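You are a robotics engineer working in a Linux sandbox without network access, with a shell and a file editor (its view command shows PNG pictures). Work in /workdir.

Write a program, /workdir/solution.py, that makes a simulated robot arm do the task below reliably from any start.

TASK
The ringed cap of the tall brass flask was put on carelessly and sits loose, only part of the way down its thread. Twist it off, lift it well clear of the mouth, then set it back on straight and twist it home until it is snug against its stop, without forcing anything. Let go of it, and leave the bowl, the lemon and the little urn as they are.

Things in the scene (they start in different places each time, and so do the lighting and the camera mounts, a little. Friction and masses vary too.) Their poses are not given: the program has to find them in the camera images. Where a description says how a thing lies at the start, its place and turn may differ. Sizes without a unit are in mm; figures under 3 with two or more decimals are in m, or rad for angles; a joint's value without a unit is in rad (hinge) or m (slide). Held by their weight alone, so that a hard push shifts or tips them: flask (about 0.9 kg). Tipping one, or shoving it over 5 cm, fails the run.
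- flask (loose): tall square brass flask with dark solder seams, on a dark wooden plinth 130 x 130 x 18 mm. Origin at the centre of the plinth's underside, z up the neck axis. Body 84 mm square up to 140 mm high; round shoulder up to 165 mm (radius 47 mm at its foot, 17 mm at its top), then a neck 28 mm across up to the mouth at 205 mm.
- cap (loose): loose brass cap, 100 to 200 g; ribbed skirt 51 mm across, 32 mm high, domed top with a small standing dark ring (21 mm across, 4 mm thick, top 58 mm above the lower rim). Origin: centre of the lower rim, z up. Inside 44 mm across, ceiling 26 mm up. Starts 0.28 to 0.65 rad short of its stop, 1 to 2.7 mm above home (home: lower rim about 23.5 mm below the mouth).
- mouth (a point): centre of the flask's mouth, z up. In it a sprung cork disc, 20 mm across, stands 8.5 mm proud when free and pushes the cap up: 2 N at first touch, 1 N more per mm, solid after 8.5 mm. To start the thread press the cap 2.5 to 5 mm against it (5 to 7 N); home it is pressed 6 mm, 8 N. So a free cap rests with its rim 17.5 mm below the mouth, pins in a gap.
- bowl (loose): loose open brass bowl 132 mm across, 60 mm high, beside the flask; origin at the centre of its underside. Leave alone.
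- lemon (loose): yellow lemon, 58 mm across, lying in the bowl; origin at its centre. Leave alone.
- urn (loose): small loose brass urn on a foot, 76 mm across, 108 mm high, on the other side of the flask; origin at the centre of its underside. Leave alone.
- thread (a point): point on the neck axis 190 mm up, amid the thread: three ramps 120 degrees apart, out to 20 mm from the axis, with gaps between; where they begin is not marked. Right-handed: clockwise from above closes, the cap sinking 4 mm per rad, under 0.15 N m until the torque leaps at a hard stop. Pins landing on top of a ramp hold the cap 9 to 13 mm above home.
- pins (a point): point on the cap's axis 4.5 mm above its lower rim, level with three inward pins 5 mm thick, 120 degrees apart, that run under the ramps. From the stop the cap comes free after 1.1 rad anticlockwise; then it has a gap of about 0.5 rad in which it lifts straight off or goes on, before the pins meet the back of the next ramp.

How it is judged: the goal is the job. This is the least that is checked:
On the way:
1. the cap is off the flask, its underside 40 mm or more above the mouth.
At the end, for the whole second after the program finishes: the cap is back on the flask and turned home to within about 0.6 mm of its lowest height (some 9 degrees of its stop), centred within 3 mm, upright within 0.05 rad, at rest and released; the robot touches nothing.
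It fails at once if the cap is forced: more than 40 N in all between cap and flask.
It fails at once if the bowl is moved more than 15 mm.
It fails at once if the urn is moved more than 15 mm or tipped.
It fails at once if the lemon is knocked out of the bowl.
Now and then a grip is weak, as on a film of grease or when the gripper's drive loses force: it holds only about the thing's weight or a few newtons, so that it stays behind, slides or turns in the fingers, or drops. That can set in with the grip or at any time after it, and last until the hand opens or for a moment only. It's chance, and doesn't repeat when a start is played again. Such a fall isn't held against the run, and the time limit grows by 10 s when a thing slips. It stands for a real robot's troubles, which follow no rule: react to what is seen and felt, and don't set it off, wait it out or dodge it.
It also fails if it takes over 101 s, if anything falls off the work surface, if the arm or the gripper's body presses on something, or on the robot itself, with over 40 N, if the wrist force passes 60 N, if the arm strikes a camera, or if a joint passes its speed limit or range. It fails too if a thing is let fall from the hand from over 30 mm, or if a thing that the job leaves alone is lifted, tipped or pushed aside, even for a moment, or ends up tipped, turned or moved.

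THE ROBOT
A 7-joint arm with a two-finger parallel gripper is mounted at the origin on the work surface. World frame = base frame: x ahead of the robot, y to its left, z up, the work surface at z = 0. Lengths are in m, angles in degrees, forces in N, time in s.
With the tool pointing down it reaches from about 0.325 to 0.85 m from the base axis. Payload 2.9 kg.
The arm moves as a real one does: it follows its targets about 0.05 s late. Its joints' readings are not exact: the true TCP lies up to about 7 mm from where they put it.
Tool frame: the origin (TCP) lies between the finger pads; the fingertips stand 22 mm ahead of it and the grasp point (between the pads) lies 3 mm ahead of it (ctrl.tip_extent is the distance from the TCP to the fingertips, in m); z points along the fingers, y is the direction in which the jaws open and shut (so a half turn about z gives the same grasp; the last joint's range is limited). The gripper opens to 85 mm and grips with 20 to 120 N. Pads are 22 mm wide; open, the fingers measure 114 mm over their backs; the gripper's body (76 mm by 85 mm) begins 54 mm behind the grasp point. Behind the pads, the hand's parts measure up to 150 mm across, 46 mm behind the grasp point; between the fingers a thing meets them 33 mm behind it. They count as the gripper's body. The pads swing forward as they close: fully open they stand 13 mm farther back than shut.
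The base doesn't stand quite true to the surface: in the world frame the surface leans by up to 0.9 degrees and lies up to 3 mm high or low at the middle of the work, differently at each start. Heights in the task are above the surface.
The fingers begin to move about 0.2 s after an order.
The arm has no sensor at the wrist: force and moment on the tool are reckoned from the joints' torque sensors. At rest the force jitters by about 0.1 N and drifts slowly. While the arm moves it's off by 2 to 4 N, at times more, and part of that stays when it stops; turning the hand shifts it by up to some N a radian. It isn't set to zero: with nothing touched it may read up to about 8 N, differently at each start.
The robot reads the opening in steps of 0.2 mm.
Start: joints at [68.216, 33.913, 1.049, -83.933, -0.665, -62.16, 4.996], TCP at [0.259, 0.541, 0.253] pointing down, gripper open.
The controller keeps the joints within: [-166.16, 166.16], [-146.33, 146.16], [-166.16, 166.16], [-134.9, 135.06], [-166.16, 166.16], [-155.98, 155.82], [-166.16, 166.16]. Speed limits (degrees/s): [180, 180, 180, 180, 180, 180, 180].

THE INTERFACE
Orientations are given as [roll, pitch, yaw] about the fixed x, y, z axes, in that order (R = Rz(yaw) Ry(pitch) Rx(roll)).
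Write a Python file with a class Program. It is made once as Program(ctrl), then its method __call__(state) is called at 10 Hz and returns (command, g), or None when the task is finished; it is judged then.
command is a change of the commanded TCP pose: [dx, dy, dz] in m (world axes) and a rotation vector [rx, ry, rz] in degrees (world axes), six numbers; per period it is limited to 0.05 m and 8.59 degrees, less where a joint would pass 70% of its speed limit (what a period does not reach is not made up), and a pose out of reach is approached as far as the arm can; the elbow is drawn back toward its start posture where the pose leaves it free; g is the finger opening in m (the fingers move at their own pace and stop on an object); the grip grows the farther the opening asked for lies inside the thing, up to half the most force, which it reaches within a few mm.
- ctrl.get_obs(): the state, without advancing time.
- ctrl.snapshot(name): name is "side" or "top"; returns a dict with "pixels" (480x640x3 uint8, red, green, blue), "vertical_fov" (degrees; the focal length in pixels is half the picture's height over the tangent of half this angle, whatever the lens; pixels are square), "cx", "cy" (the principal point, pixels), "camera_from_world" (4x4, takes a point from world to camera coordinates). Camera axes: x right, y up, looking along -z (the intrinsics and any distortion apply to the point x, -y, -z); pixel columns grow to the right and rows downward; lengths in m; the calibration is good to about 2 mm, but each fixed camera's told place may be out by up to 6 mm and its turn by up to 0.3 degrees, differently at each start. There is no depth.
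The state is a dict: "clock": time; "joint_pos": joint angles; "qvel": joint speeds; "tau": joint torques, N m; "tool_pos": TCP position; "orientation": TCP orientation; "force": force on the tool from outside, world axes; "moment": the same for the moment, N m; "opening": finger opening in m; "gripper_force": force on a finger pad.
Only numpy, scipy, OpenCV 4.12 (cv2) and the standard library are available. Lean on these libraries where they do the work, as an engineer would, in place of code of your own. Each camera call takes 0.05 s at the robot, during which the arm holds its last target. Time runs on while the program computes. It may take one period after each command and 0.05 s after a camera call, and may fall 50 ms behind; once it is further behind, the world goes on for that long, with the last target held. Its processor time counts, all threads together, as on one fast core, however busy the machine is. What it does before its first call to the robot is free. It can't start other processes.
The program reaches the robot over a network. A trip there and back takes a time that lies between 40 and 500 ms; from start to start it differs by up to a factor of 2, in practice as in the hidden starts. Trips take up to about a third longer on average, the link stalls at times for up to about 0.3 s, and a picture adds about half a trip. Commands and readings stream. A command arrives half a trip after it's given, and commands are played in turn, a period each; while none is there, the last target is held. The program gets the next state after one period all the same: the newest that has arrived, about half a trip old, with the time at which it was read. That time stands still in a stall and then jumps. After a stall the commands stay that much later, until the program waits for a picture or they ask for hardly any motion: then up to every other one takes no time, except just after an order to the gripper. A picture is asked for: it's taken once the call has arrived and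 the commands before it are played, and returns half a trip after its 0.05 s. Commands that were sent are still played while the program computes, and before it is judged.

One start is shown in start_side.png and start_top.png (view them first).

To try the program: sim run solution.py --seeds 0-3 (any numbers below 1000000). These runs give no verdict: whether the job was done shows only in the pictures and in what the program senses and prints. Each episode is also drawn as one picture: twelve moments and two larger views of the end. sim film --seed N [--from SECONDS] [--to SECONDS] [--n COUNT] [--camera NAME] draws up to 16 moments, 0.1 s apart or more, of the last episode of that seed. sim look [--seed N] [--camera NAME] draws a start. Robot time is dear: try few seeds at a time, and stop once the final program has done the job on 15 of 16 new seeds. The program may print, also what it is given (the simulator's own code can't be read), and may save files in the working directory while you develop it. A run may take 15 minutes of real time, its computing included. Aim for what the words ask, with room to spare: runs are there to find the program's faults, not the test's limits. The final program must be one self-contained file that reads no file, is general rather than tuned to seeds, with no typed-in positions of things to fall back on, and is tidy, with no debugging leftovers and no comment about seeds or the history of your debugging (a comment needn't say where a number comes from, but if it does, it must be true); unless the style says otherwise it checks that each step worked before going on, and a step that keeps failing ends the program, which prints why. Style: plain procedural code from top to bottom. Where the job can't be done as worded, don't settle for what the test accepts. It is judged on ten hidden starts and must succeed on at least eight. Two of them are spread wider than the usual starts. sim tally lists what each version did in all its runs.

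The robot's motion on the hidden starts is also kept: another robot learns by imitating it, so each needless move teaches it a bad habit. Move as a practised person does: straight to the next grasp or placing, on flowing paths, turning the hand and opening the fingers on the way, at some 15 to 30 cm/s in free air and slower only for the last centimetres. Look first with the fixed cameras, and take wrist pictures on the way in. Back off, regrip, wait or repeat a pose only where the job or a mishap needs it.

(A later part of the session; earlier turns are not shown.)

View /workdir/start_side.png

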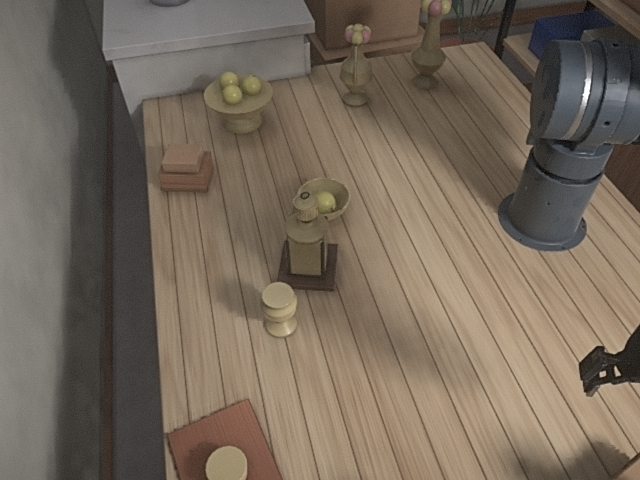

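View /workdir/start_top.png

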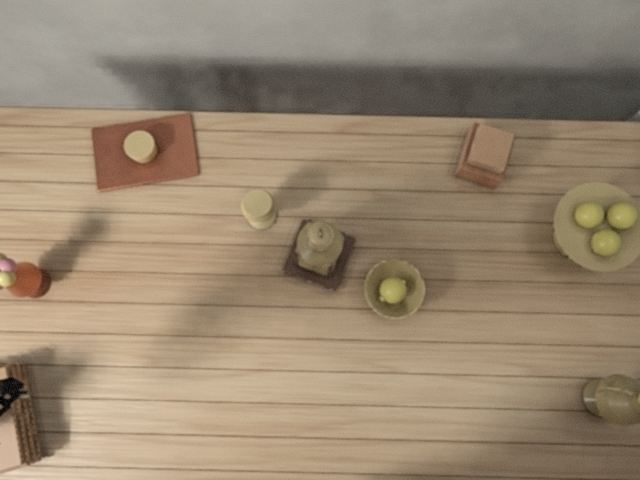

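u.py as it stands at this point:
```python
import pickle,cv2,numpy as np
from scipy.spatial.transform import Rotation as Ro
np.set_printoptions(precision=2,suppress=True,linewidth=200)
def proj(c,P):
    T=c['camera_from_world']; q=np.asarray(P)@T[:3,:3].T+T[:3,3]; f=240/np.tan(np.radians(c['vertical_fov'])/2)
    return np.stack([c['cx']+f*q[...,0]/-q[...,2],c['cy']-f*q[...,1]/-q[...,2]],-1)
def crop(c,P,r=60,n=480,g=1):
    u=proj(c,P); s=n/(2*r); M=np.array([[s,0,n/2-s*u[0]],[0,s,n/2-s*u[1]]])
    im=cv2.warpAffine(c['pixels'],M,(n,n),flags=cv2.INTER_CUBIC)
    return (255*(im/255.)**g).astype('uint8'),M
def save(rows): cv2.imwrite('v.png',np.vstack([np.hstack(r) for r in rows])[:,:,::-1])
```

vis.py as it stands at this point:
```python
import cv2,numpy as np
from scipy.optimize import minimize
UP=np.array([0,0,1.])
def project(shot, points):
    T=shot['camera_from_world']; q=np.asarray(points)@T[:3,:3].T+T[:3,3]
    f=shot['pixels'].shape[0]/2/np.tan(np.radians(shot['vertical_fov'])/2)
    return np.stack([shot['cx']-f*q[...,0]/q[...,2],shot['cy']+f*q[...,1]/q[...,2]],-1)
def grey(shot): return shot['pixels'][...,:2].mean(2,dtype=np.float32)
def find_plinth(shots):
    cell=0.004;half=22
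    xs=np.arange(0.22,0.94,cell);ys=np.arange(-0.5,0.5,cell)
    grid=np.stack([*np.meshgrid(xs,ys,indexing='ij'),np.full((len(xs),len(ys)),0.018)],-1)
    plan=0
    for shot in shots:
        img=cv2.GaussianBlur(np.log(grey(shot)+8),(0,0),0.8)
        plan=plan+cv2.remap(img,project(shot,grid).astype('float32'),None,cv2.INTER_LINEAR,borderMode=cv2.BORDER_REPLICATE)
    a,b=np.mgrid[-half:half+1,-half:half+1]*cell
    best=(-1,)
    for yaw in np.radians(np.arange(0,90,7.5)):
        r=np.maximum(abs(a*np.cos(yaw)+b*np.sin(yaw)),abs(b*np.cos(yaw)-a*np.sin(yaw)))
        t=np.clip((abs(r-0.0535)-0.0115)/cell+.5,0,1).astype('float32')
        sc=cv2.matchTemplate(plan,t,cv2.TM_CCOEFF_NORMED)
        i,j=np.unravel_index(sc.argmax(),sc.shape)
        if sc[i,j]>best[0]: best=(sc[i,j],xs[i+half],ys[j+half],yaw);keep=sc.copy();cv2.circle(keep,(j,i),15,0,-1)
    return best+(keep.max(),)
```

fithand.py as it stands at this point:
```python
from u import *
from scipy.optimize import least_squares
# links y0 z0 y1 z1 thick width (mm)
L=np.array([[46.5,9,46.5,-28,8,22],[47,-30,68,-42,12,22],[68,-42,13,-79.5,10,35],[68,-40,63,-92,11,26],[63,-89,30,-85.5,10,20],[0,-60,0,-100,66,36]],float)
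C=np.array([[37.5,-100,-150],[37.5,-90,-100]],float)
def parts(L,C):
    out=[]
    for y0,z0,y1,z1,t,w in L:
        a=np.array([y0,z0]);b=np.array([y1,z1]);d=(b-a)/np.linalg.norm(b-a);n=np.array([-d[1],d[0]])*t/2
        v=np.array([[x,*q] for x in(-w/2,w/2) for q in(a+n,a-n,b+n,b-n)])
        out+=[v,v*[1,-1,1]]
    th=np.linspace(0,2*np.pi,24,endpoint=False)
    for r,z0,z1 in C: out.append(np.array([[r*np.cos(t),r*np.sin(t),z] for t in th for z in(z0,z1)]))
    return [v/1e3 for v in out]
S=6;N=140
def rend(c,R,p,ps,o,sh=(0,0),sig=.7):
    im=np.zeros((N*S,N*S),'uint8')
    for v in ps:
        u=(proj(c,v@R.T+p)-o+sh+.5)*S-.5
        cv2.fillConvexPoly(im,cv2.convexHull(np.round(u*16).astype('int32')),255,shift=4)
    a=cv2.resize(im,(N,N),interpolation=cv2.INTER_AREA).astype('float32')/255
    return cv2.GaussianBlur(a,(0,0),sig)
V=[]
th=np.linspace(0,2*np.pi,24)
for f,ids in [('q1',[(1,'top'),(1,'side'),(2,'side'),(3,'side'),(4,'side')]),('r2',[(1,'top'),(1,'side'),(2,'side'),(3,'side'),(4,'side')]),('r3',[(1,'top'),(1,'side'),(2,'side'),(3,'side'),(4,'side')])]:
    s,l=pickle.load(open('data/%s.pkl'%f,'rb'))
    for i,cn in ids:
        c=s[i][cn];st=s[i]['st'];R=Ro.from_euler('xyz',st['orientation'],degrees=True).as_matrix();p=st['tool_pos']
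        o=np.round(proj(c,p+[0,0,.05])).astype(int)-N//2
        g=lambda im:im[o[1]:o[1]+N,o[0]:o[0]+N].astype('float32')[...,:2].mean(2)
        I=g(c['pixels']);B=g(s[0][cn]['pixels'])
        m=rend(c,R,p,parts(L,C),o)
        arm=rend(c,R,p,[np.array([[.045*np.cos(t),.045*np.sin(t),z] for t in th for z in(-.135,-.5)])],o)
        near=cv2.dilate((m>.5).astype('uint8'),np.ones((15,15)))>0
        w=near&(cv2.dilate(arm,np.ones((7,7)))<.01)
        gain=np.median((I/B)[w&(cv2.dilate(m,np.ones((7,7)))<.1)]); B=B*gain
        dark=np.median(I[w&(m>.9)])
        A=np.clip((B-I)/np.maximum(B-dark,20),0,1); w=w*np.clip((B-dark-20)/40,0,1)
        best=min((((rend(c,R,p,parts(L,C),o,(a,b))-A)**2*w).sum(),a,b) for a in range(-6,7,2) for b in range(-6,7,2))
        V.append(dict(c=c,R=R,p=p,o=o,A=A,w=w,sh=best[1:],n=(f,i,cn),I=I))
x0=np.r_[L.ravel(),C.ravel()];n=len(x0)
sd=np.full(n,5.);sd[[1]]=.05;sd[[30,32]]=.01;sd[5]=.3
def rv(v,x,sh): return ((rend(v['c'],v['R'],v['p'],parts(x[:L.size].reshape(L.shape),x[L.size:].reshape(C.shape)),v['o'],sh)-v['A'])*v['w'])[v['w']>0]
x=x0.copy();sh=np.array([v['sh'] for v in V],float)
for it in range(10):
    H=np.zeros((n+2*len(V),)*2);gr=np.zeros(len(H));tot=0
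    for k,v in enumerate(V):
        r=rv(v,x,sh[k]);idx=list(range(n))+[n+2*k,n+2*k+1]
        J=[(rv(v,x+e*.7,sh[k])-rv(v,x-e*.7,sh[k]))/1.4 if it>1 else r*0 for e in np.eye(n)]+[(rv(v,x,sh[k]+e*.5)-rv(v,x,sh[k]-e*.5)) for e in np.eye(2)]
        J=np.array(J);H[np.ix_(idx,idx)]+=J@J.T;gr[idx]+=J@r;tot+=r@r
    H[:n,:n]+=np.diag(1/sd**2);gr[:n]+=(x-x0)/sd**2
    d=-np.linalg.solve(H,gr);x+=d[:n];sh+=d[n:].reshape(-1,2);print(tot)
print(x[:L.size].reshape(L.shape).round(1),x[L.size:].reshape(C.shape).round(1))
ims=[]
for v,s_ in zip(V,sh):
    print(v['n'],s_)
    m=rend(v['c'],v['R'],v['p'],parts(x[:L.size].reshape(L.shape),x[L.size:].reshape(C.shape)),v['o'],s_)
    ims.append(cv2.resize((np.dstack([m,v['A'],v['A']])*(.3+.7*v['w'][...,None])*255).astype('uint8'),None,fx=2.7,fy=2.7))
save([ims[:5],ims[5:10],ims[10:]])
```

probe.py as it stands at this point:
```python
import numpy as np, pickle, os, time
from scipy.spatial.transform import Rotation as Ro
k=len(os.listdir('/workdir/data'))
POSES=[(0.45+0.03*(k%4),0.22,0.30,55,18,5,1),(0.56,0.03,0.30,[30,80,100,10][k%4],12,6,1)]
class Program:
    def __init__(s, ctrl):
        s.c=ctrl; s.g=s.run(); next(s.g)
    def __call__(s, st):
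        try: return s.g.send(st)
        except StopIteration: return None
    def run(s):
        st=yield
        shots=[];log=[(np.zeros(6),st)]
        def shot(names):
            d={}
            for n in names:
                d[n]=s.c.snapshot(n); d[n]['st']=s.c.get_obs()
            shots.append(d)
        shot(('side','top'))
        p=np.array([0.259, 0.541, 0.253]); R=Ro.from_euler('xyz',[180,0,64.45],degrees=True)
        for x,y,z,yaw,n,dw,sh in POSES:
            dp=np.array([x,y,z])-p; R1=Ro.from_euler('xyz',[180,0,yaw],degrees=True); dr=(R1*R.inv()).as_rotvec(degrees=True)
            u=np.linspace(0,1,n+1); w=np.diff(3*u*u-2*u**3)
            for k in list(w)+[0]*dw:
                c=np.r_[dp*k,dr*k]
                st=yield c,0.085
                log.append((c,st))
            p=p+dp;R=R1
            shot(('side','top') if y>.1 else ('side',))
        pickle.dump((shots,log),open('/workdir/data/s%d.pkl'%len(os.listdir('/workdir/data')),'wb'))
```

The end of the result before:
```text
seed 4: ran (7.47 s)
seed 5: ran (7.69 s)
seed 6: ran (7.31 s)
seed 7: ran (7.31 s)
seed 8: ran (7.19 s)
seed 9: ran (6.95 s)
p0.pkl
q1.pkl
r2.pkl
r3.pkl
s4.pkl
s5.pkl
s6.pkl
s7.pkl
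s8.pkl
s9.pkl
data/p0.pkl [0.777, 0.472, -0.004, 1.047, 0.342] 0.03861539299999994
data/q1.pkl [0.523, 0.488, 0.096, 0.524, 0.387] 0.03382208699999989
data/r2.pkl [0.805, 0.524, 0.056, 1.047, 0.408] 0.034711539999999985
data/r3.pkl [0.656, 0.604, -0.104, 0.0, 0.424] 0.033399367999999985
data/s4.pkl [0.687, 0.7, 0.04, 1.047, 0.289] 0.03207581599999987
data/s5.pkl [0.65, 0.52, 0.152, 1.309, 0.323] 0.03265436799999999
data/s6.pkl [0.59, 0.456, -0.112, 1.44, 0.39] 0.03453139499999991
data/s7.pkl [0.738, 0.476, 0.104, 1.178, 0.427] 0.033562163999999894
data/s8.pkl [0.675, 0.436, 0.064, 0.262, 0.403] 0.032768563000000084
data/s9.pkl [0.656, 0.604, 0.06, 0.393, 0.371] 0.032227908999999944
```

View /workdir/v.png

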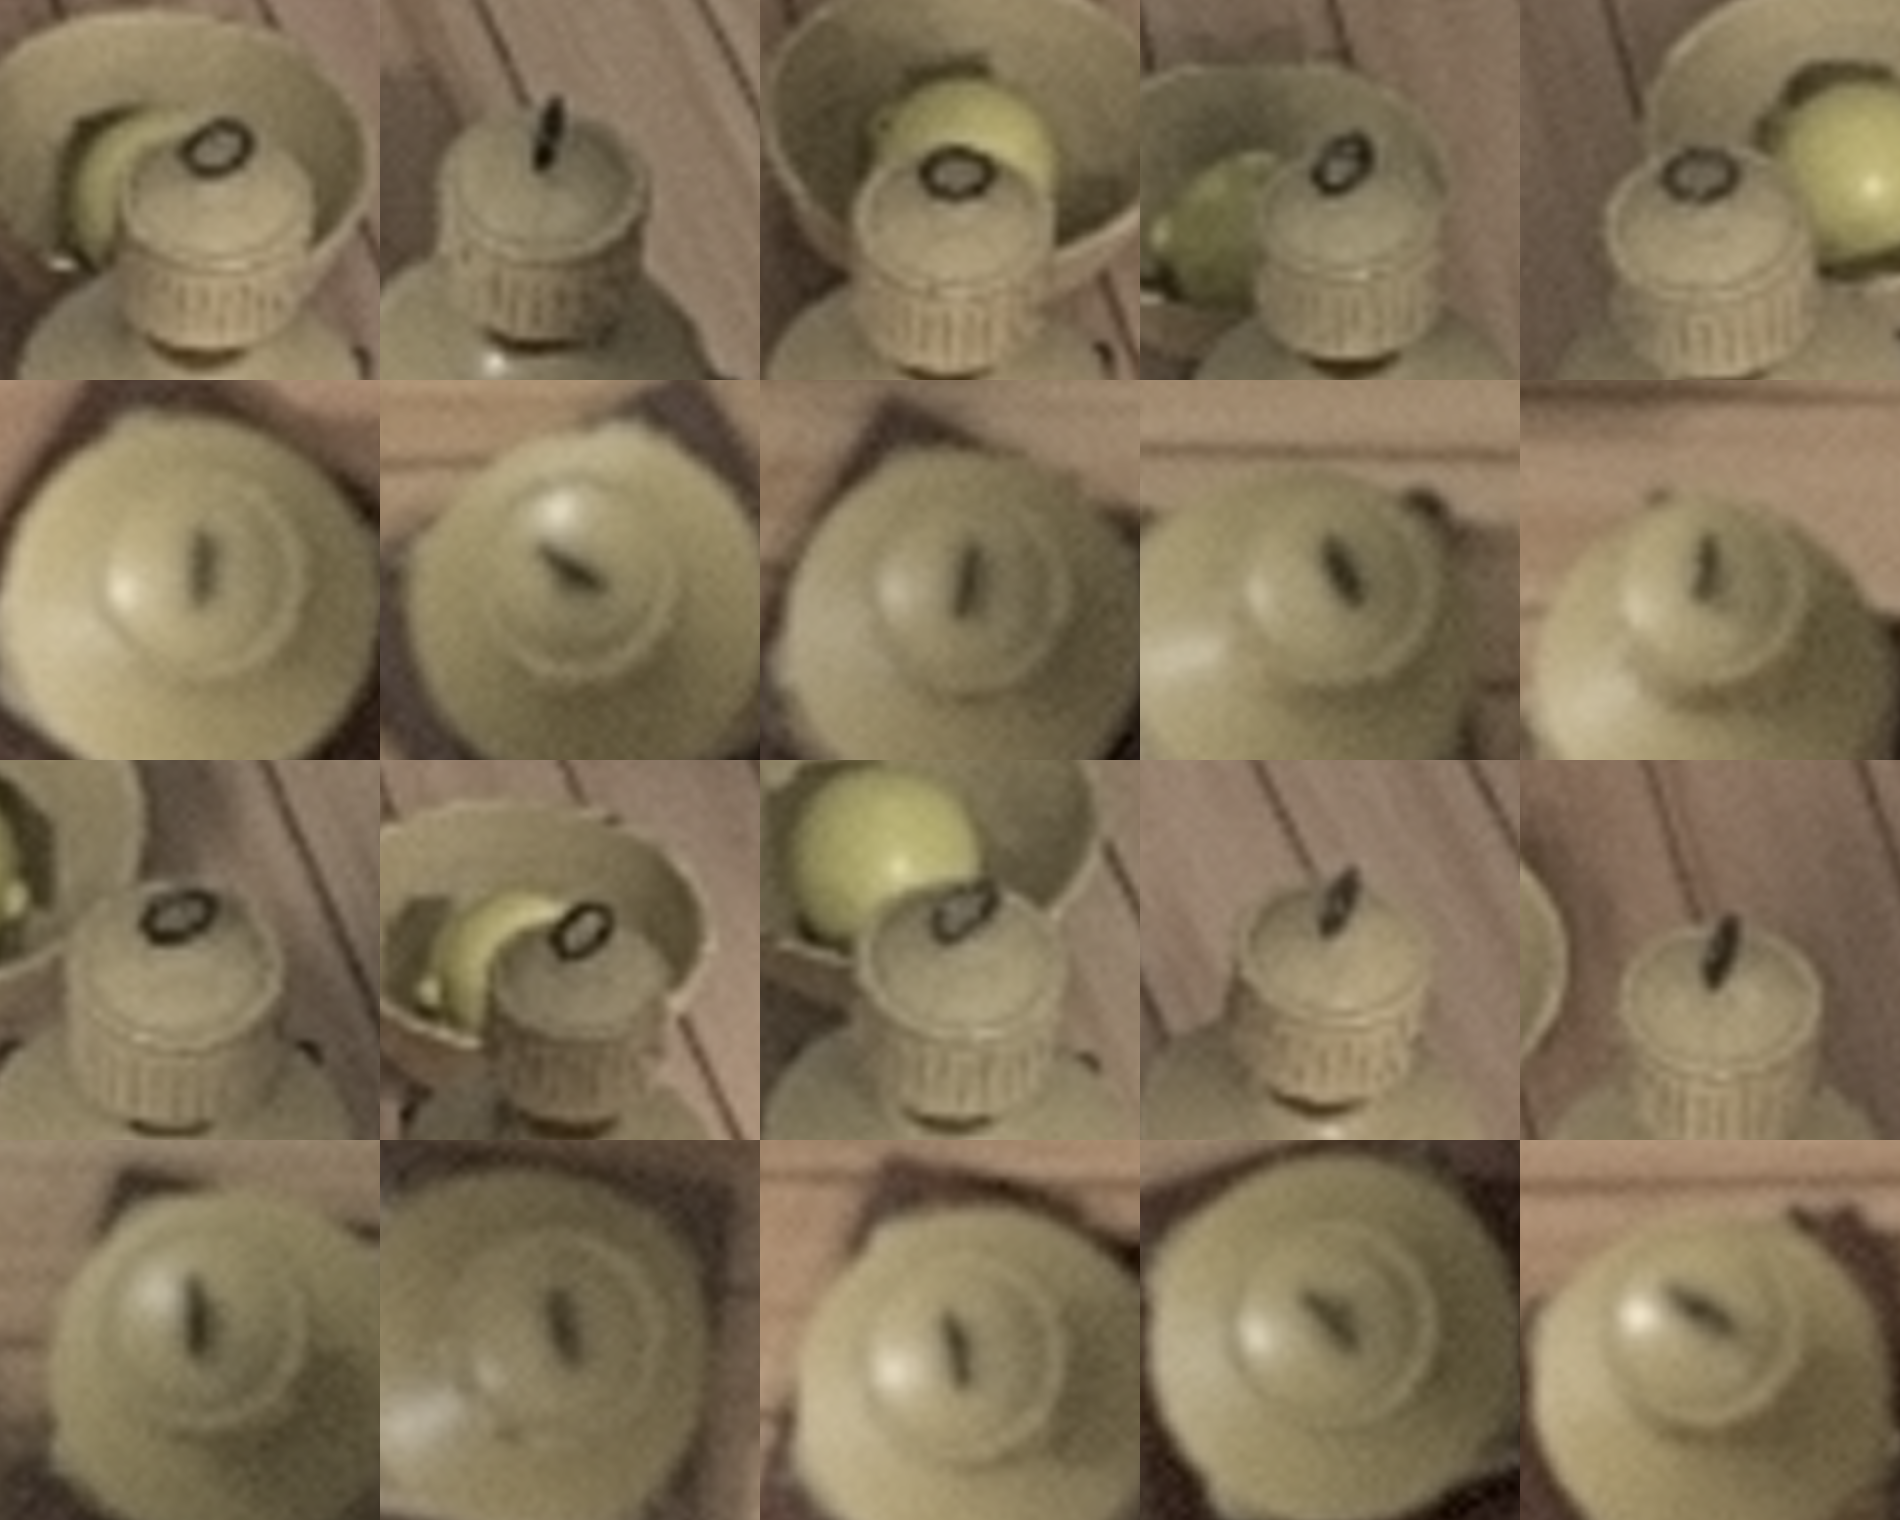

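```bash
cd /workdir; cat >> vis.py <<'E'
from scipy.optimize import least_squares
def cut(img, corner, size):
    return cv2.getRectSubPix(img,(size,size),tuple(float(v) for v in corner+(size-1)/2))
def ring_image(shot, centre, yaw, corner, size, shift=(0,0),rad=0.0085):
    t=np.linspace(0,2*np.pi,32,endpoint=False)[:,None]
    curve=project(shot,centre+rad*(np.cos(t)*[np.cos(yaw),np.sin(yaw),0]+np.sin(t)*UP))-corner+shift
    px=np.arange(size)
    d2=(px[None,:,None]-curve[:,0])**2+(px[:,None,None]-curve[:,1])**2
    return np.exp(-d2.min(2)/(2*1.15**2)).astype('float32')
def find_ring(shots, guess, reach=10,rad=.0085):
    size=19;views=[]
    for shot in shots:
        corner=np.round(project(shot,guess))-size//2
        g=cut(grey(shot),corner-reach-6,size+2*reach+12)
        g=cv2.GaussianBlur(g,(0,0),0.5)
        back=cv2.morphologyEx(g,cv2.MORPH_CLOSE,cv2.getStructuringElement(cv2.MORPH_ELLIPSE,(9,9)))
        views.append((shot,corner,(1-g/np.maximum(back,1))[6:-6,6:-6]))
    best=None
    for yaw in np.radians(np.arange(0,180,10)):
        maps=[cv2.matchTemplate(d,ring_image(s,guess,yaw,c,size),cv2.TM_CCOEFF_NORMED) for s,c,d in views]
        sc=np.mean([m.max() for m in maps])
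        if best is None or sc>best[0]: best=(sc,yaw,[np.array(cv2.minMaxLoc(m)[3]) for m in maps])
    _,yaw,spots=best
    def errs(x):
        out=[]
        for k,((s,c,d),(u,v)) in enumerate(zip(views,spots)):
            m=ring_image(s,guess,x[0],c,size,x[1+2*k:3+2*k],rad).ravel();o=d[v:v+size,u:u+size].ravel()
            m=m-m.mean();o=o-o.mean()
            out.append(m/np.linalg.norm(m)-o/np.linalg.norm(o))
        return np.concatenate(out).astype(float)
    f=least_squares(lambda x:errs(x-10),10+np.r_[yaw,np.zeros(2*len(shots))],diff_step=2e-3,max_nfev=8);x=f.x-10
    return 1-f.cost/len(shots),x[0],[project(s,guess)+sp-reach+x[1+2*k:3+2*k] for k,(s,sp) in enumerate(zip(shots,spots))]
def tri(shots,px,g):
    f=least_squares(lambda p:np.concatenate([project(s,p)-u for s,u in zip(shots,px)]),g);return f.x,f.fun
E
python3 -c "
from u import *
from vis import *
import glob,time
for f in sorted(glob.glob('data/*.pkl')):
    d=pickle.load(open(f,'rb')); ds=[d] if isinstance(d,dict) else d[0][:2]
    b=find_plinth([ds[0]['side'],ds[0]['top']]);g=np.array([b[1],b[2],.231])
    for d in ds:
      S=[d['side'],d['top']];t=time.process_time();sc,yaw,px=find_ring(S,g);t=time.process_time()-t
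      p,r=tri(S,px,g);print(f,round(sc,2),np.degrees(yaw).round(1),np.ravel(px),(p-g)*1e3,r,round(t,3),np.array([find_ring(S,g,rad=r)[0] for r in(.0075,.008,.009)]))
"
python3 - <<'E'
s=open('/workdir/fithand.py').read()
s=s.replace("""for f,ids in [('q1',[(1,'top'),(1,'side'),(2,'side'),(3,'side'),(4,'side')]),('r2',[(1,'top'),(1,'side'),(2,'side'),(3,'side'),(4,'side')]),('r3',[(1,'top'),(1,'side'),(2,'side'),(3,'side'),(4,'side')])]:""","for f,ids in [('s%d'%k,[(1,'top'),(1,'side'),(2,'side')]) for k in range(4,10)]+[(f,[(1,'top'),(2,'side'),(3,'side'),(4,'side')]) for f in ('r2','r3','q1')]:")
s=s.replace("st=s[i]['st']","st=c.get('st') or s[i]['st']").replace("range(10)","range(30)").replace("d=-np","d=-1.4*np").replace("save([ims[:5],ims[5:10],ims[10:]])","save([ims[k:k+6] for k in range(0,30,6)])").replace("2.7","2.3")
s=s.replace(".045*np.cos(t),.045*np.sin(t),z] for t in th for z in(-.135,-.5)]",".037*np.cos(t),.037*np.sin(t),z] for t in th for z in(-.135,-.4)]").replace("np.ones((7,7)))<.01","np.ones((5,5)))<.01")
s=s.replace("[[46.5,9,46.5,-28,8,22],[47,-30,68,-42,12,22],[68,-42,13,-79.5,10,35],[68,-40,63,-92,11,26],[63,-89,30,-85.5,10,20],[0,-60,0,-100,66,36]]","[[47.5,9,51,-30,9.4,22],[42,-29,70,-42,13,14],[56,-34,8,-66,6,30],[68.5,-35.4,62,-90,11,25],[62,-79,30,-86,10,13],[0,-52,0,-96,72,26]]").replace("[[37.5,-100,-150],[37.5,-90,-100]]","[[37,-100,-150],[32,-90,-100]]")
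open('/workdir/fithand.py','w').write(s)
E
python3 fithand.py
```

View /workdir/v.png

```text
data/p0.pkl 0.87 2.0 [379.21 192.51 323.44 293.54] [-2.75 -1.98  1.93] [-1.56 -0.4  -0.64  1.33] 0.041 [0.9  0.89 0.83]
data/q1.pkl 0.83 59.9 [376.59 219.61 278.73 284.85] [ 1.08 -3.37  4.2 ] [ 2.09  0.45  0.93 -1.88] 0.046 [0.86 0.85 0.81]
data/q1.pkl 0.71 67.9 [382.49 211.66 278.64 284.91] [-4.93 -2.87 26.06] [ 0.09  0.02  0.04 -0.08] 0.046 [0.72 0.72 0.7 ]
data/r2.pkl 0.85 172.2 [366.32 220.25 294.19 268.04] [ -2.8   -4.93 -10.89] [-0.22 -0.06 -0.1   0.2 ] 0.047 [0.9  0.88 0.82]
data/r2.pkl 0.86 172.1 [366.39 220.26 293.92 268.38] [ -3.2   -4.58 -10.78] [-0.05 -0.02 -0.02  0.05] 0.049 [0.9  0.88 0.82]
data/r3.pkl 0.81 32.7 [296.31 179.   387.96 216.55] [-2.83 -2.35 -3.97] [-0.57 -0.16 -0.2   0.5 ] 0.048 [0.86 0.84 0.78]
data/r3.pkl 0.82 32.4 [296.3  178.99 387.94 216.48] [-2.76 -2.28 -3.85] [-0.58 -0.16 -0.2   0.51] 0.044 [0.87 0.85 0.78]
data/s4.pkl 0.72 -3.8 [259.01 238.95 309.39 179.32] [ 0.52 -0.54 -6.82] [ 0.81  0.25  0.37 -0.8 ] 0.043 [0.77 0.75 0.68]
data/s4.pkl 0.72 -3.9 [259.03 238.92 309.41 179.28] [ 0.53 -0.56 -6.72] [ 0.79  0.25  0.36 -0.78] 0.048 [0.78 0.76 0.68]
data/s5.pkl 0.83 6.2 [368.63 259.53 243.19 263.53] [ 0.86 -3.85 -2.43] [ 0.36  0.07  0.16 -0.34] 0.049 [0.88 0.86 0.8 ]
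data/s5.pkl 0.77 4.3 [368.7  259.52 243.11 263.41] [ 0.91 -3.69 -2.14] [ 0.29  0.06  0.13 -0.27] 0.046 [0.81 0.8  0.74]
data/s6.pkl 0.87 17.8 [362.34 171.1  376.62 306.38] [-0.5   2.51 -2.39] [-0.48 -0.11 -0.18  0.38] 0.048 [0.89 0.88 0.84]
data/s6.pkl 0.79 16.0 [362.08 171.05 376.93 306.31] [-0.25  1.84 -2.78] [-0.42 -0.09 -0.16  0.34] 0.043 [0.82 0.81 0.77]
data/s7.pkl 0.84 17.7 [380.39 222.36 275.43 288.97] [-5.09 -3.54 -1.58] [ 0.46  0.09  0.22 -0.41] 0.045 [0.87 0.86 0.82]
data/s7.pkl 0.64 11.5 [367.72 233.64 275.54 289.24] [  7.83  -5.02 -35.57] [ 5.63  1.12  2.74 -4.99] 0.052 [0.66 0.65 0.62]
data/s8.pkl 0.84 47.2 [399.78 215.2  282.49 310.65] [ 1.26 -0.15  6.52] [-0.63 -0.12 -0.3   0.52] 0.044 [0.87 0.86 0.82]
data/s8.pkl 0.71 41.7 [395.09 215.97 282.41 311.14] [ 4.53 -2.02  1.83] [ 1.94  0.39  0.91 -1.6 ] 0.045 [0.71 0.71 0.7 ]
data/s9.pkl 0.9 60.2 [325.95 223.49 292.63 228.59] [ 0.87  2.42 -7.75] [-1.49 -0.48 -0.63  1.43] 0.042 [0.93 0.91 0.88]
data/s9.pkl 0.9 60.2 [325.96 223.5  292.64 228.6 ] [ 0.85  2.42 -7.78] [-1.5  -0.48 -0.63  1.43] 0.04 [0.93 0.92 0.89]
3971.5999
3236.0952
3208.6619
2807.8774
2789.5483
2764.5059
2783.7568
2757.6602
2762.3762
2758.3242
2756.7085
2787.0598
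2783.6792
2785.5278
2781.8433
2791.1658
2783.3528
2833.0754
2783.5933
2784.0376
2767.959
2828.6248
2776.203
2757.805
2776.8184
2812.523
2768.152
2749.0789
2751.6523
2783.0205
[[ 47.8   9.   51.6 -35.5  10.1  20.6]
 [ 44.7 -21.7  69.8 -41.8  11.   12.6]
 [ 49.8 -34.2  10.3 -68.8   7.4  30.5]
 [ 69.  -33.4  61.7 -89.6  10.7  24.3]
 [ 62.  -77.8  27.5 -86.2  13.9   7. ]
 [  0.  -47.8   0.  -93.6  76.1  19. ]] [[  36.9 -102.7 -151.4]
 [  29.   -89.4 -100. ]]
('s4', 1, 'top') [-2.26  1.54]
('s4', 1, 'side') [ 1.04 -2.25]
('s4', 2, 'side') [-0.38 -1.44]
('s5', 1, 'top') [-2.64  0.05]
('s5', 1, 'side') [ 1.87 -2.71]
('s5', 2, 'side') [ 0.06 -2.86]
('s6', 1, 'top') [-2.55  1.06]
('s6', 1, 'side') [ 2.65 -1.24]
('s6', 2, 'side') [ 0.87 -2.37]
('s7', 1, 'top') [-1.8  0.6]
('s7', 1, 'side') [ 0.94 -2.66]
('s7', 2, 'side') [-0.59 -1.5 ]
('s8', 1, 'top') [-1.43 -1.03]
('s8', 1, 'side') [ 2.37 -6.16]
('s8', 2, 'side') [ 0.71 -5.76]
('s9', 1, 'top') [-4.08 -4.32]
('s9', 1, 'side') [1.14 1.17]
('s9', 2, 'side') [-0.58  1.16]
('r2', 1, 'top') [-3.59 -3.75]
('r2', 2, 'side') [-3.3   0.95]
('r2', 3, 'side') [-3.05 -0.48]
('r2', 4, 'side') [-2.7   1.24]
('r3', 1, 'top') [-1.44 -0.75]
('r3', 2, 'side') [ 0.69 -3.66]
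('r3', 3, 'side') [ 0.45 -5.15]
('r3', 4, 'side') [ 0.78 -3.29]
('q1', 1, 'top') [-6.97  1.81]
('q1', 2, 'side') [ 0.92 -3.18]
('q1', 3, 'side') [ 1.37 -1.83]
('q1', 4, 'side') [ 1.45 -4.48]
/workdir/fithand.py:36: RuntimeWarning: divide by zero encountered in divide
  gain=np.median((I/B)[w&(cv2.dilate(m,np.ones((7,7)))<.1)]); B=B*gain
```

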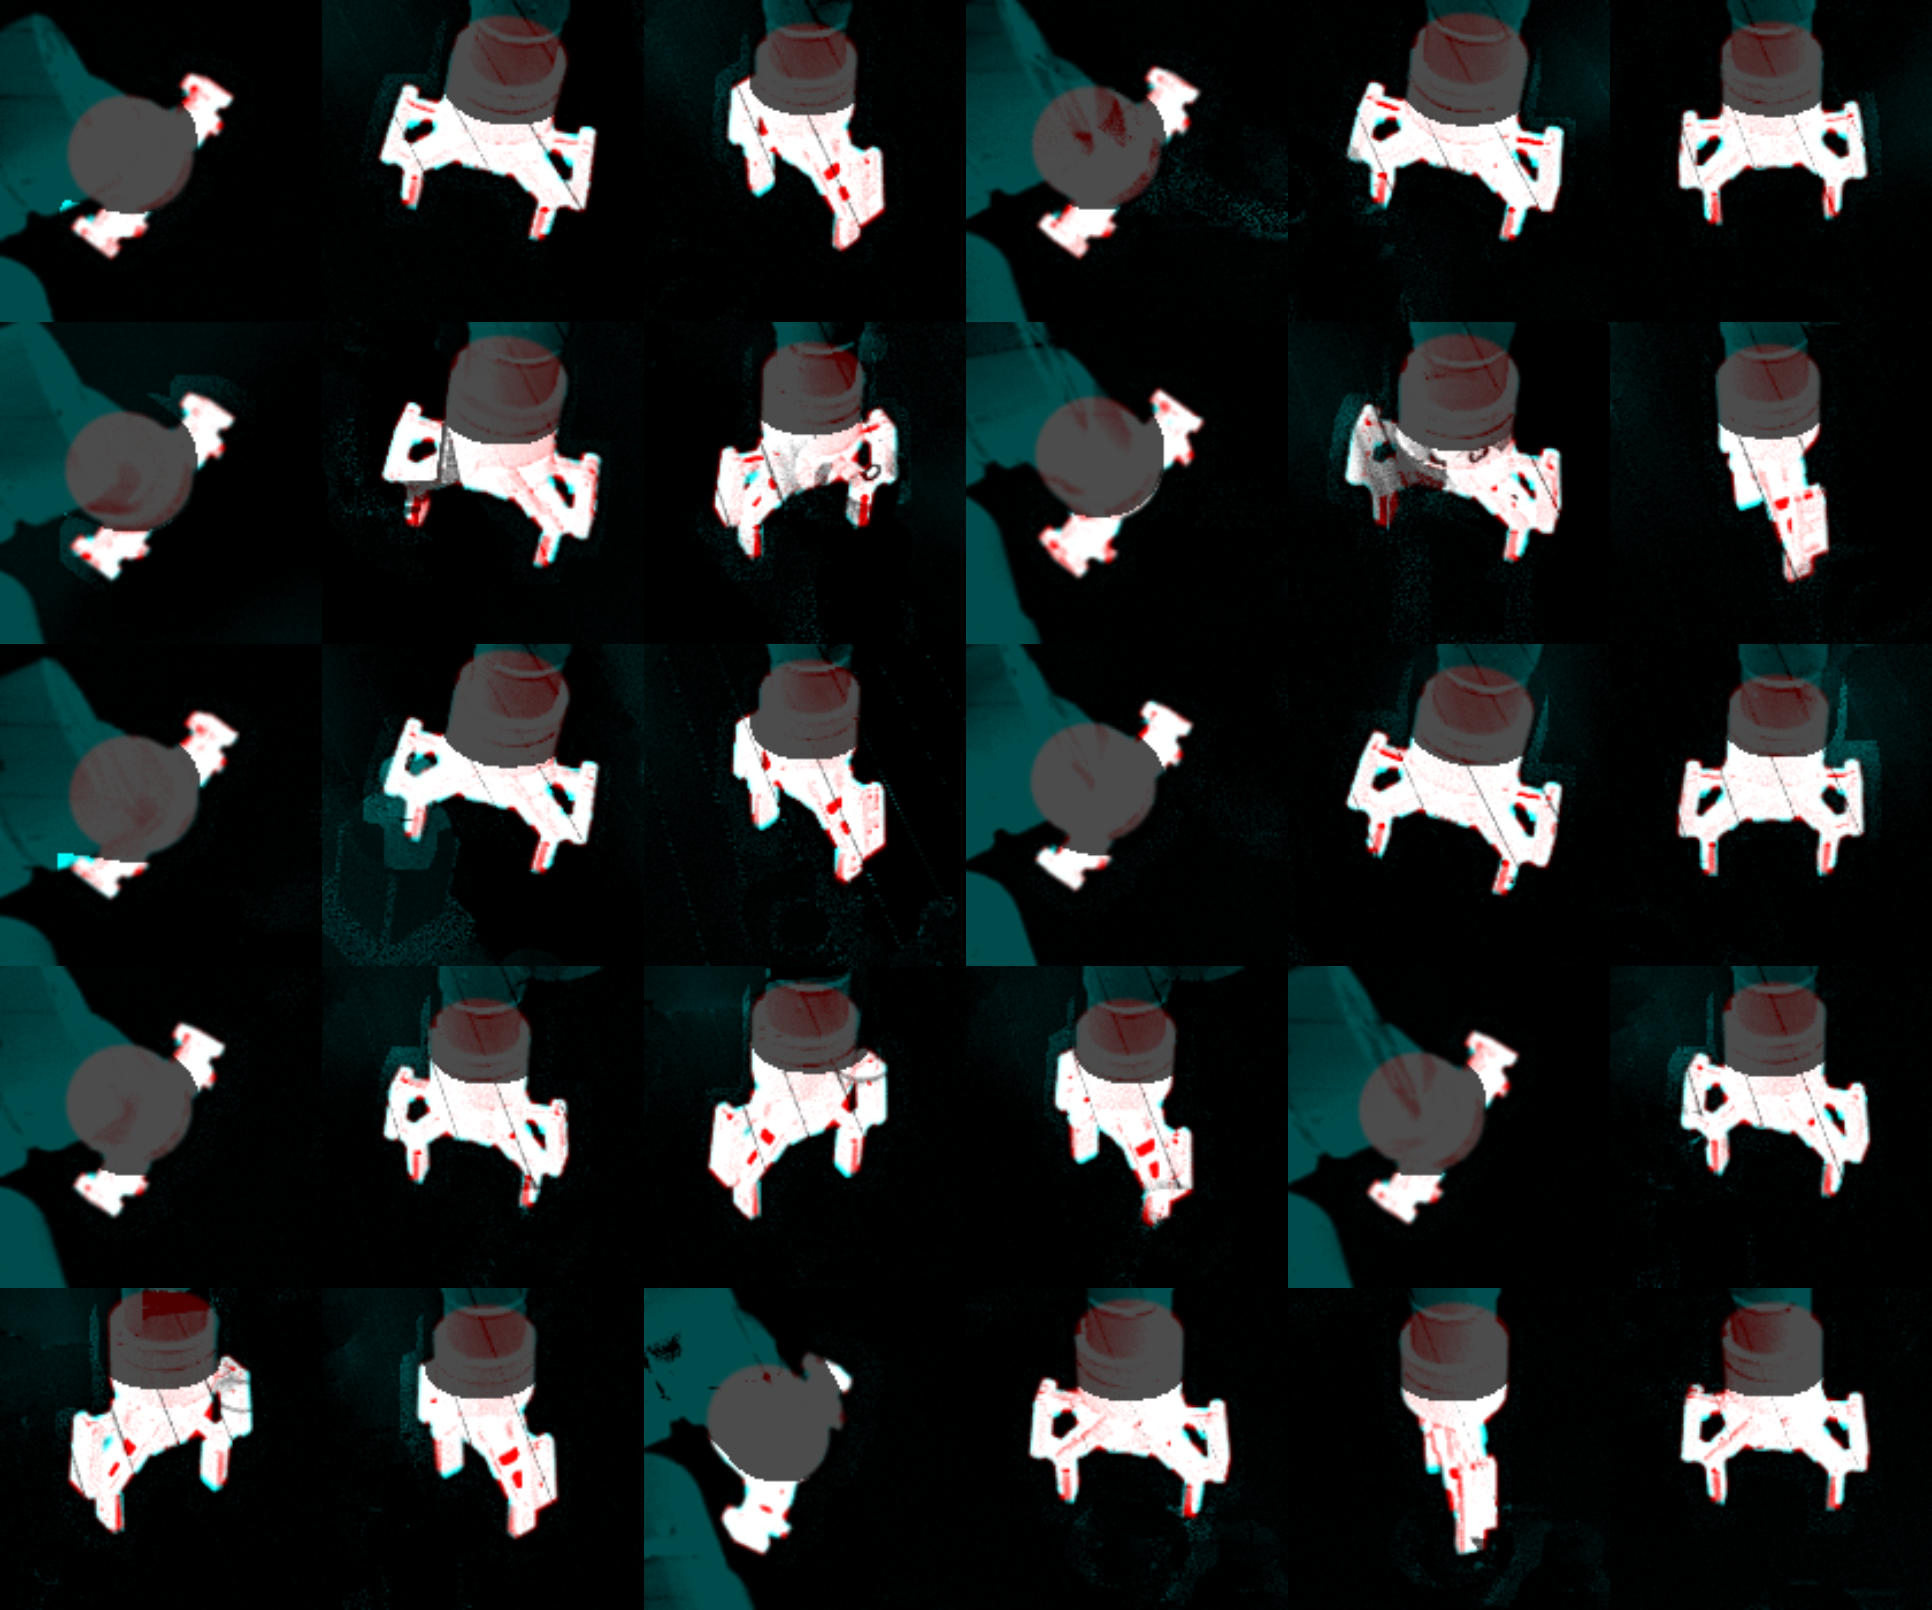

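```bash
cd /workdir; cat > lines.py <<'E'
from u import *
for f in 's4','s5','s6','s8':
  s,l=pickle.load(open('data/%s.pkl'%f,'rb'))
  for cn in 'top','side':
    c=s[0][cn];g=cv2.GaussianBlur(c['pixels'].mean(2).astype('float32'),(0,0),1.0)
    # rectify on the table plane and trace plank lines (they run along y)
    xs=np.arange(.15,.9,.001);ys=np.arange(-.6,.6,.002)
    G=np.stack([*np.meshgrid(xs,ys,indexing='ij'),np.zeros((len(xs),len(ys)))],-1);uv=proj(c,G).astype('float32')
    r=cv2.remap(g,uv,None,cv2.INTER_LINEAR,borderValue=np.nan)
    d=r-cv2.GaussianBlur(r,(1,0),sigmaX=.1,sigmaY=5); d=np.clip(np.nan_to_num(d),-15,15)
    seg=[d[:,k:k+50].mean(1) for k in range(0,600,50)]
    ref=seg[6]
    print(f,cn,c['vertical_fov'])
    for a,b in (50,200),(250,400),(560,720):
        o=[]
        for sg in seg:
            m=cv2.matchTemplate(sg[a-20:b+20,None],ref[a:b,None],cv2.TM_CCOEFF_NORMED)[:,0];i=np.clip(m.argmax(),1,39)
            o.append(i-20+.5*(m[i-1]-m[i+1])/(m[i-1]-2*m[i]+m[i+1]+1e-9) if m[i]>.6 else np.nan)
        print('  x',xs[a].round(2),np.array(o))
E
python3 lines.py; python3 -c "
from u import *
for k in range(4,10):
  s,l=pickle.load(open('data/s%d.pkl'%k,'rb'))
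  for i,c in (1,'side'),(1,'top'),(2,'side'):
    st=s[i][c]['st'];print(k,i,c,round(st['clock'],2),st['tool_pos']*1e3,st['orientation'],st['joint_pos'],st['tau'].round(0))
"
```

```text
s4 top 46.61525764794901
  x 0.2 [-3.27 -3.05 -2.52 -2.11 -1.18 -0.51  0.01  0.36  0.64  1.1   1.61  2.31]
  x 0.4 [-3.19 -2.48 -1.88 -1.3  -0.85 -0.53 -0.01  0.26  0.88  1.47  2.11  3.08]
  x 0.71 [-3. nan nan nan nan nan -0. nan nan nan nan nan]
s4 side 47.49640813940089
  x 0.2 [ 1.52  0.9   0.8   0.39  0.51  0.32 -0.01 -0.33 -0.86 -1.21 -1.52 -1.79]
  x 0.4 [ 1.38  1.24  1.01  0.94  0.64  0.24  0.01 -0.37 -0.49 -0.64 -0.75 -0.96]
  x 0.71 [  nan   nan   nan  0.34   nan   nan -0.     nan   nan   nan   nan   nan]
s5 top 46.61525764794901
  x 0.2 [-2.01 -1.43 -1.17 -0.89 -0.08 -0.1  -0.01  0.44  1.03  1.25  1.26  2.32]
  x 0.4 [-3.18 -3.03 -2.13 -1.22 -0.61   nan  0.     nan  0.69  1.73  2.36  3.09]
  x 0.71 [-5.58   nan -3.38 -2.32 -1.59 -0.08 -0.    0.84  1.82   nan   nan   nan]
s5 side 47.49640813940089
  x 0.2 [ 5.03  4.71  3.65  3.02  2.29  1.17  0.01 -0.66 -1.32 -2.28 -3.14 -3.42]
  x 0.4 [  nan   nan  2.66   nan  2.21   nan  0.01 -0.75 -1.45   nan -1.94   nan]
  x 0.71 [0.25  nan 0.69 0.37 0.44 0.66 0.   0.1  0.05  nan  nan  nan]
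s6 top 46.61525764794901
  x 0.2 [ 1.87  1.45  1.47  0.61  0.17  0.04  0.01 -0.59 -0.6  -1.21 -1.32 -2.24]
  x 0.4 [ 2.25  2.01   nan  1.28   nan  1.05  0.01 -0.08 -0.41 -0.7  -1.08 -1.33]
  x 0.71 [ 2.11  1.54  1.18  1.    0.76  0.07  0.   -0.36 -0.72 -1.39   nan -2.21]
s6 side 47.49640813940089
  x 0.2 [-0.4  -0.35   nan -0.58 -0.56 -0.22 -0.   -0.07  0.15  0.14  0.28   nan]
  x 0.4 [-0.88 -0.78 -0.93   nan   nan -0.36  0.02 -0.02  0.29  0.4   0.56   nan]
  x 0.71 [-1.14   nan -0.92 -0.61 -0.42 -0.49 -0.    0.17  0.35  0.34   nan   nan]
s8 top 46.61525764794901
  x 0.2 [-1.6  -1.32 -1.18 -0.91 -0.67 -0.34 -0.01  0.54  0.83  0.99  1.16  1.19]
  x 0.4 [ nan  nan  nan  nan  nan  nan 0.01  nan  nan  nan  nan  nan]
  x 0.71 [-1.28 -1.83 -0.92 -0.42 -0.24 -0.52  0.    0.35  0.64  0.13   nan  1.31]
s8 side 47.49640813940089
  x 0.2 [-1.75 -1.59 -1.34 -1.17 -0.76   nan  0.    0.05  0.62  0.9   1.15  1.2 ]
  x 0.4 [  nan   nan   nan   nan   nan  0.05 -0.05   nan   nan   nan   nan   nan]
  x 0.71 [-0.61 -1.65 -0.44 -0.09 -0.03 -0.36 -0.    0.21  0.32  0.18   nan   nan]
4 1 side 3.38 [450.25 220.75 301.07] [-179.94   -0.18   54.91] [ 37.08  23.43  -7.88 -94.68   3.69 -62.   -26.8 ] [-24. -39.   7.  37.  -8.  -6.   1.]
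4 1 top 3.75 [450.5  220.38 301.16] [179.98  -0.12  54.94] [ 37.08  23.43  -7.86 -94.68   3.57 -62.01 -26.76] [-24. -23.   7.  35.  -8.  -6.   1.]
4 2 side 6.06 [559.75  30.37 300.65] [-179.92    0.07   29.95] [ 13.03  30.12  -8.05 -84.15   4.46 -66.14 -25.71] [ -23. -114.    3.   10.   -9.    2.    1.]
5 1 side 3.64 [480.12 220.43 300.06] [-179.93   -0.04   54.93] [ 34.01  25.93  -6.25 -90.68   3.14 -63.55 -27.94] [-23. -34.   8.  39.  -6.  -7.   1.]
5 1 top 4.04 [480.31 220.   300.13] [-179.99    0.01   54.93] [ 34.01  25.93  -6.25 -90.68   3.05 -63.56 -27.91] [-22. -38.  10.  38.  -6.  -6.   2.]
5 2 side 6.28 [560.02  29.21 300.27] [-179.98   -0.01   79.83] [  8.63  27.87  -1.3  -86.7    0.68 -65.45 -72.65] [ 12. -32.  11.  43.  -7.  -7.  -0.]
6 1 side 3.41 [510.34 220.45 299.92] [-179.96   -0.02   54.98] [ 31.17  28.38  -4.55 -86.44   2.42 -65.27 -28.83] [-24. -42.   5.  36.  -8.  -7.   1.]
6 1 top 3.73 [510.37 220.23 299.97] [-179.99    0.01   54.96] [ 31.17  28.38  -4.55 -86.44   2.38 -65.29 -28.79] [-25. -49.   5.  35.  -8.  -7.   1.]
6 2 side 5.91 [560.47  29.83 301.73] [179.89   0.07 100.  ] [  6.7   26.83   1.74 -87.77  -0.94 -65.29 -91.36] [ 20. -23. -21.  42.   3.  -2.  -1.]
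7 1 side 3.35 [540.5  220.39 300.09] [-179.99   -0.03   54.99] [ 28.52  30.87  -2.79 -81.94   1.57 -67.2  -29.48] [-21. -46.   7.  36.  -7.  -7.   1.]
7 1 top 3.72 [540.42 220.35 300.1 ] [-179.99   -0.01   54.96] [ 28.52  30.87  -2.79 -81.94   1.57 -67.22 -29.44] [-21. -52.   7.  34.  -8.  -7.   1.]
7 2 side 5.92 [560.89  30.29 300.66] [-179.98   -0.07    9.94] [ 13.92  30.66  -9.52 -83.59   5.32 -66.12  -6.38] [ -19. -113.    5.    7.   -7.    7.    1.]
8 1 side 3.36 [451.06 221.07 301.32] [-180.     -0.21   54.94] [ 37.08  23.47  -7.88 -94.57   3.65 -62.01 -26.8 ] [-23. -35.   7.  23.  -8.  -7.   1.]
8 1 top 3.68 [451.33 220.72 301.43] [179.94  -0.18  54.94] [ 37.08  23.47  -7.88 -94.57   3.57 -62.01 -26.76] [-23. -27.   9.  14.  -8.  -7.   1.]
8 2 side 5.81 [559.85  30.36 300.76] [-179.92    0.06   29.95] [ 13.03  30.12  -8.05 -84.14   4.46 -66.14 -25.71] [ -23. -114.    4.    9.   -8.    1.    1.]
9 1 side 3.12 [480.05 220.54 299.98] [-179.91   -0.05   54.93] [ 34.01  25.93  -6.25 -90.69   3.16 -63.54 -27.95] [-23. -31.   7.  40.  -7.  -7.   1.]
9 1 top 3.42 [480.23 220.08 300.09] [-179.98    0.     54.93] [ 34.01  25.93  -6.25 -90.69   3.07 -63.56 -27.91] [-23. -35.   9.  40.  -8.  -7.   1.]
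9 2 side 5.58 [560.16  29.21 300.09] [-179.97   -0.01   79.83] [  8.63  27.9   -1.31 -86.68   0.69 -65.45 -72.64] [ 11. -43.  10.  41.  -9.  -7.  -1.]
```

```bash
cd /workdir; python3 - <<'E'
s=open('probe.py').read()
a=s.index('POSES=');b=s.index('class ')
s=s[:a]+'''P=np.array([.5,.24,.32])
POSES=[(*P,55,18,7,1)]
for d in [(1,0,0),(-1,0,0),(0,-1,0),(0,1,0),(0,0,1),(0,0,-1)]:
    POSES+=[(*(P+.025*np.array(d)),55,4,0,0),(*P,55,5,7,1)]
POSES+=[(*P,100,10,9,1),(*P,10,14,9,1),(*P,-80,14,9,1),(*P,-125,8,9,1),(.5,.03,.32,30,25,8,1),(.62,.03,.32,30,8,8,1),(.62,-.12,.32,30,8,8,1),(.45,-.12,.32,30,10,8,1)]
'''+s[b:]
s=s.replace("shot(('side','top') if y>.1 else ('side',))","if sh: shot(('side','top') if y>.1 else ('side',))").replace('s%d.pkl','t%d.pkl')
open('probe.py','w').write(s)
E
sim run probe.py --seeds 9
cat >> vis.py <<'E'
from scipy.spatial.transform import Rotation
LINKS=[(47.8,9,51.6,-35.5,10.1,20.6),(44.7,-21.7,69.8,-41.8,11,12.6),(49.8,-34.2,10.3,-68.8,7.4,30.5),(69,-33.4,61.7,-89.6,10.7,24.3),(62,-77.8,27.5,-86.2,13.9,7),(0,-47.8,0,-93.6,76.1,19)]
def bar(y0,z0,y1,z1,t,w):
    a=np.array([y0,z0]);b=np.array([y1,z1]);d=(b-a)/np.linalg.norm(b-a);n=np.array([-d[1],d[0]])*t/2
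    return np.array([[x,*q] for x in(-w/2,w/2) for q in(a+n,a-n,b+n,b-n)])/1e3
def drum(r,z0,z1):
    return np.array([[r*np.cos(t),r*np.sin(t),z] for t in np.linspace(0,2*np.pi,24,endpoint=False) for z in(z0,z1)])/1e3
HAND=[bar(*l)*[1,s,1] for l in LINKS for s in(1,-1)]+[drum(37,-103,-151),drum(29,-89,-100)]
WRIST=[drum(37,-135,-400)]
def silhouette(shot,solids,R,p,corner,size):
    k=6;im=np.zeros((size*k,size*k),'uint8')
    for v in solids:
        u=(project(shot,v@R.T+p)-corner+.5)*k-.5
        cv2.fillConvexPoly(im,cv2.convexHull(np.round(u*16).astype('int32')),255,shift=4)
    return cv2.GaussianBlur(cv2.resize(im,(size,size),interpolation=cv2.INTER_AREA).astype('float32')/255,(0,0),.7)
def grow(m,n): return cv2.dilate(m,np.ones((n,n),'uint8'))
def find_hand(shot,empty,st,reach=10):
    size=140;R=Rotation.from_euler('xyz',st['orientation'],degrees=True).as_matrix();p=st['tool_pos']
    corner=np.round(project(shot,p+.05*UP))-size//2
    img=cut(grey(shot),corner,size);back=cut(grey(empty),corner,size)+1
    m=silhouette(shot,HAND,R,p,corner,size);free=grow(silhouette(shot,WRIST,R,p,corner,size),5)<.01
    back*=np.median((img/back)[free&(grow(m,25)>.5)&(grow(m,11)<.1)])
    dark=np.percentile(img[free&(m>.9)],30)
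    cover=np.clip((back-img)/np.maximum(back-dark,20),0,1).astype('float32')
    trust=np.clip((back-dark-20)/40,0,1).astype('float32')
    zone=(free&(grow(m,7)>.5)).astype('float32')
    pad=lambda a:np.pad(a,reach)
    corr=lambda a,b:cv2.matchTemplate(pad(a),b,cv2.TM_CCORR)
    cost=(corr(trust*cover**2,zone)-2*corr(trust*cover,zone*m)+corr(trust,zone*m*m))/corr(trust,zone)
    v,u=np.unravel_index(cost[1:-1,1:-1].argmin(),(2*reach-1,)*2);v+=1;u+=1
    vert=lambda a,b,c:.5*(a-c)/(a-2*b+c)
    return cost[v,u],np.array([u+vert(*cost[v,u-1:u+2]),v+vert(*cost[v-1:v+2,u])])-reach
E
cat > an.py <<'E'
from u import *
from vis import *
import glob
s,l=pickle.load(open(glob.glob('data/t*')[0],'rb'))
for d in s[1:]:
    sh={c:find_hand(d[c],s[0][c],d[c]['st']) for c in d}
    st=d['side']['st'];p=st['tool_pos'];o=''
    if 'top' in d:
        q,r=tri([d[c] for c in d],[project(d[c],p)+sh[c][1] for c in d],p);o=(q-p)*1e3
    print((p*1e3).round(),st['orientation'][2].round(),[(round(float(v[0]),3),v[1]) for v in sh.values()],o,st['tau'].round())
E
python3 an.py
```

```text
seed 9: ran (39.14 s)
  peaks (forces smoothed over 0.04 s; joint_speed as a share of its limit): {'wrist_N': 2.6, 'joint_speed': 0.53}
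seed 9 drawn, picture: /workdir/pics/film_11_9.png
1 run
[501. 241. 320.] 55.0 [(0.036, array([1.02, 0.77])), (0.029, array([-4.14, -4.42]))] [4.35 6.87 7.86] [-23. -66.   7.  29.  -8.  -7.   1.]
[500. 241. 320.] 55.0 [(0.037, array([1.1 , 0.79])), (0.027, array([-4.3, -4.3]))] [4.24 7.07 7.97] [-23. -82.   8.  10.  -1.   7.   1.]
[501. 240. 319.] 55.0 [(0.035, array([0.94, 0.81])), (0.028, array([-4.03, -4.4 ]))] [4.38 6.73 7.61] [ -23. -122.    8.   29.   -8.   -7.    1.]
[500. 241. 320.] 55.0 [(0.036, array([0.9 , 0.78])), (0.028, array([-4.1 , -4.41]))] [4.44 6.79 7.73] [  6. -38.   8.  46.  -8.  -7.   1.]
[500. 239. 320.] 55.0 [(0.036, array([0.96, 0.81])), (0.028, array([-4.12, -4.41]))] [4.39 6.84 7.71] [ -22. -113.  -12.   10.    4.    7.   -1.]
[501. 240. 320.] 55.0 [(0.035, array([1.03, 0.91])), (0.028, array([-4.14, -4.47]))] [4.4  6.96 7.65] [ 23. -55. -19.   6.  -7.   6.  -1.]
[500. 240. 321.] 55.0 [(0.035, array([0.93, 0.79])), (0.026, array([-4.12, -4.4 ]))] [4.41 6.83 7.73] [-23. -83.   9.  42.   3.  -6.   1.]
[500. 239. 322.] 100.0 [(0.039, array([0.89, 0.66])), (0.032, array([-4.11, -4.42]))] [4.45 6.74 7.91] [ 21. -20. -18.  40.   4.   7.  -1.]
[500. 240. 320.] 13.0 [(0.049, array([1.  , 1.01])), (0.033, array([-4.19, -4.52]))] [4.5  7.07 7.53] [ -22. -113.    5.   11.   -7.   -4.    1.]
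[500. 240. 321.] -74.0 [(0.048, array([0.53, 0.9 ])), (0.039, array([-4.38, -4.51]))] [4.9  7.11 7.79] [ -23. -111.   -0.   12.   -7.    8.    1.]
[499. 240. 321.] -119.0 [(0.044, array([0.72, 1.17])), (0.032, array([-4.13, -4.46]))] [4.67 6.99 6.99] [ -23. -111.   -0.   11.   -8.    3.    1.]
[501.  30. 320.] 33.0 [(0.039, array([-0.14,  1.08]))]  [ 21. -18. -14.  42.   4.   3.  -1.]
[621.  27. 321.] 33.0 [(0.044, array([-0.25,  1.51]))]  [  17. -119.  -17.   43.    0.   -7.   -1.]
[ 620. -120.  320.] 33.0 [(0.039, array([-0.99,  1.02]))]  [ -2. -40. -14.  43.   5.  -7.  -1.]
[ 449. -120.  320.] 33.0 [(0.036, array([-0.98,  1.09]))]  [ 23. -77. -17.  28.   4.   7.  -1.]
```

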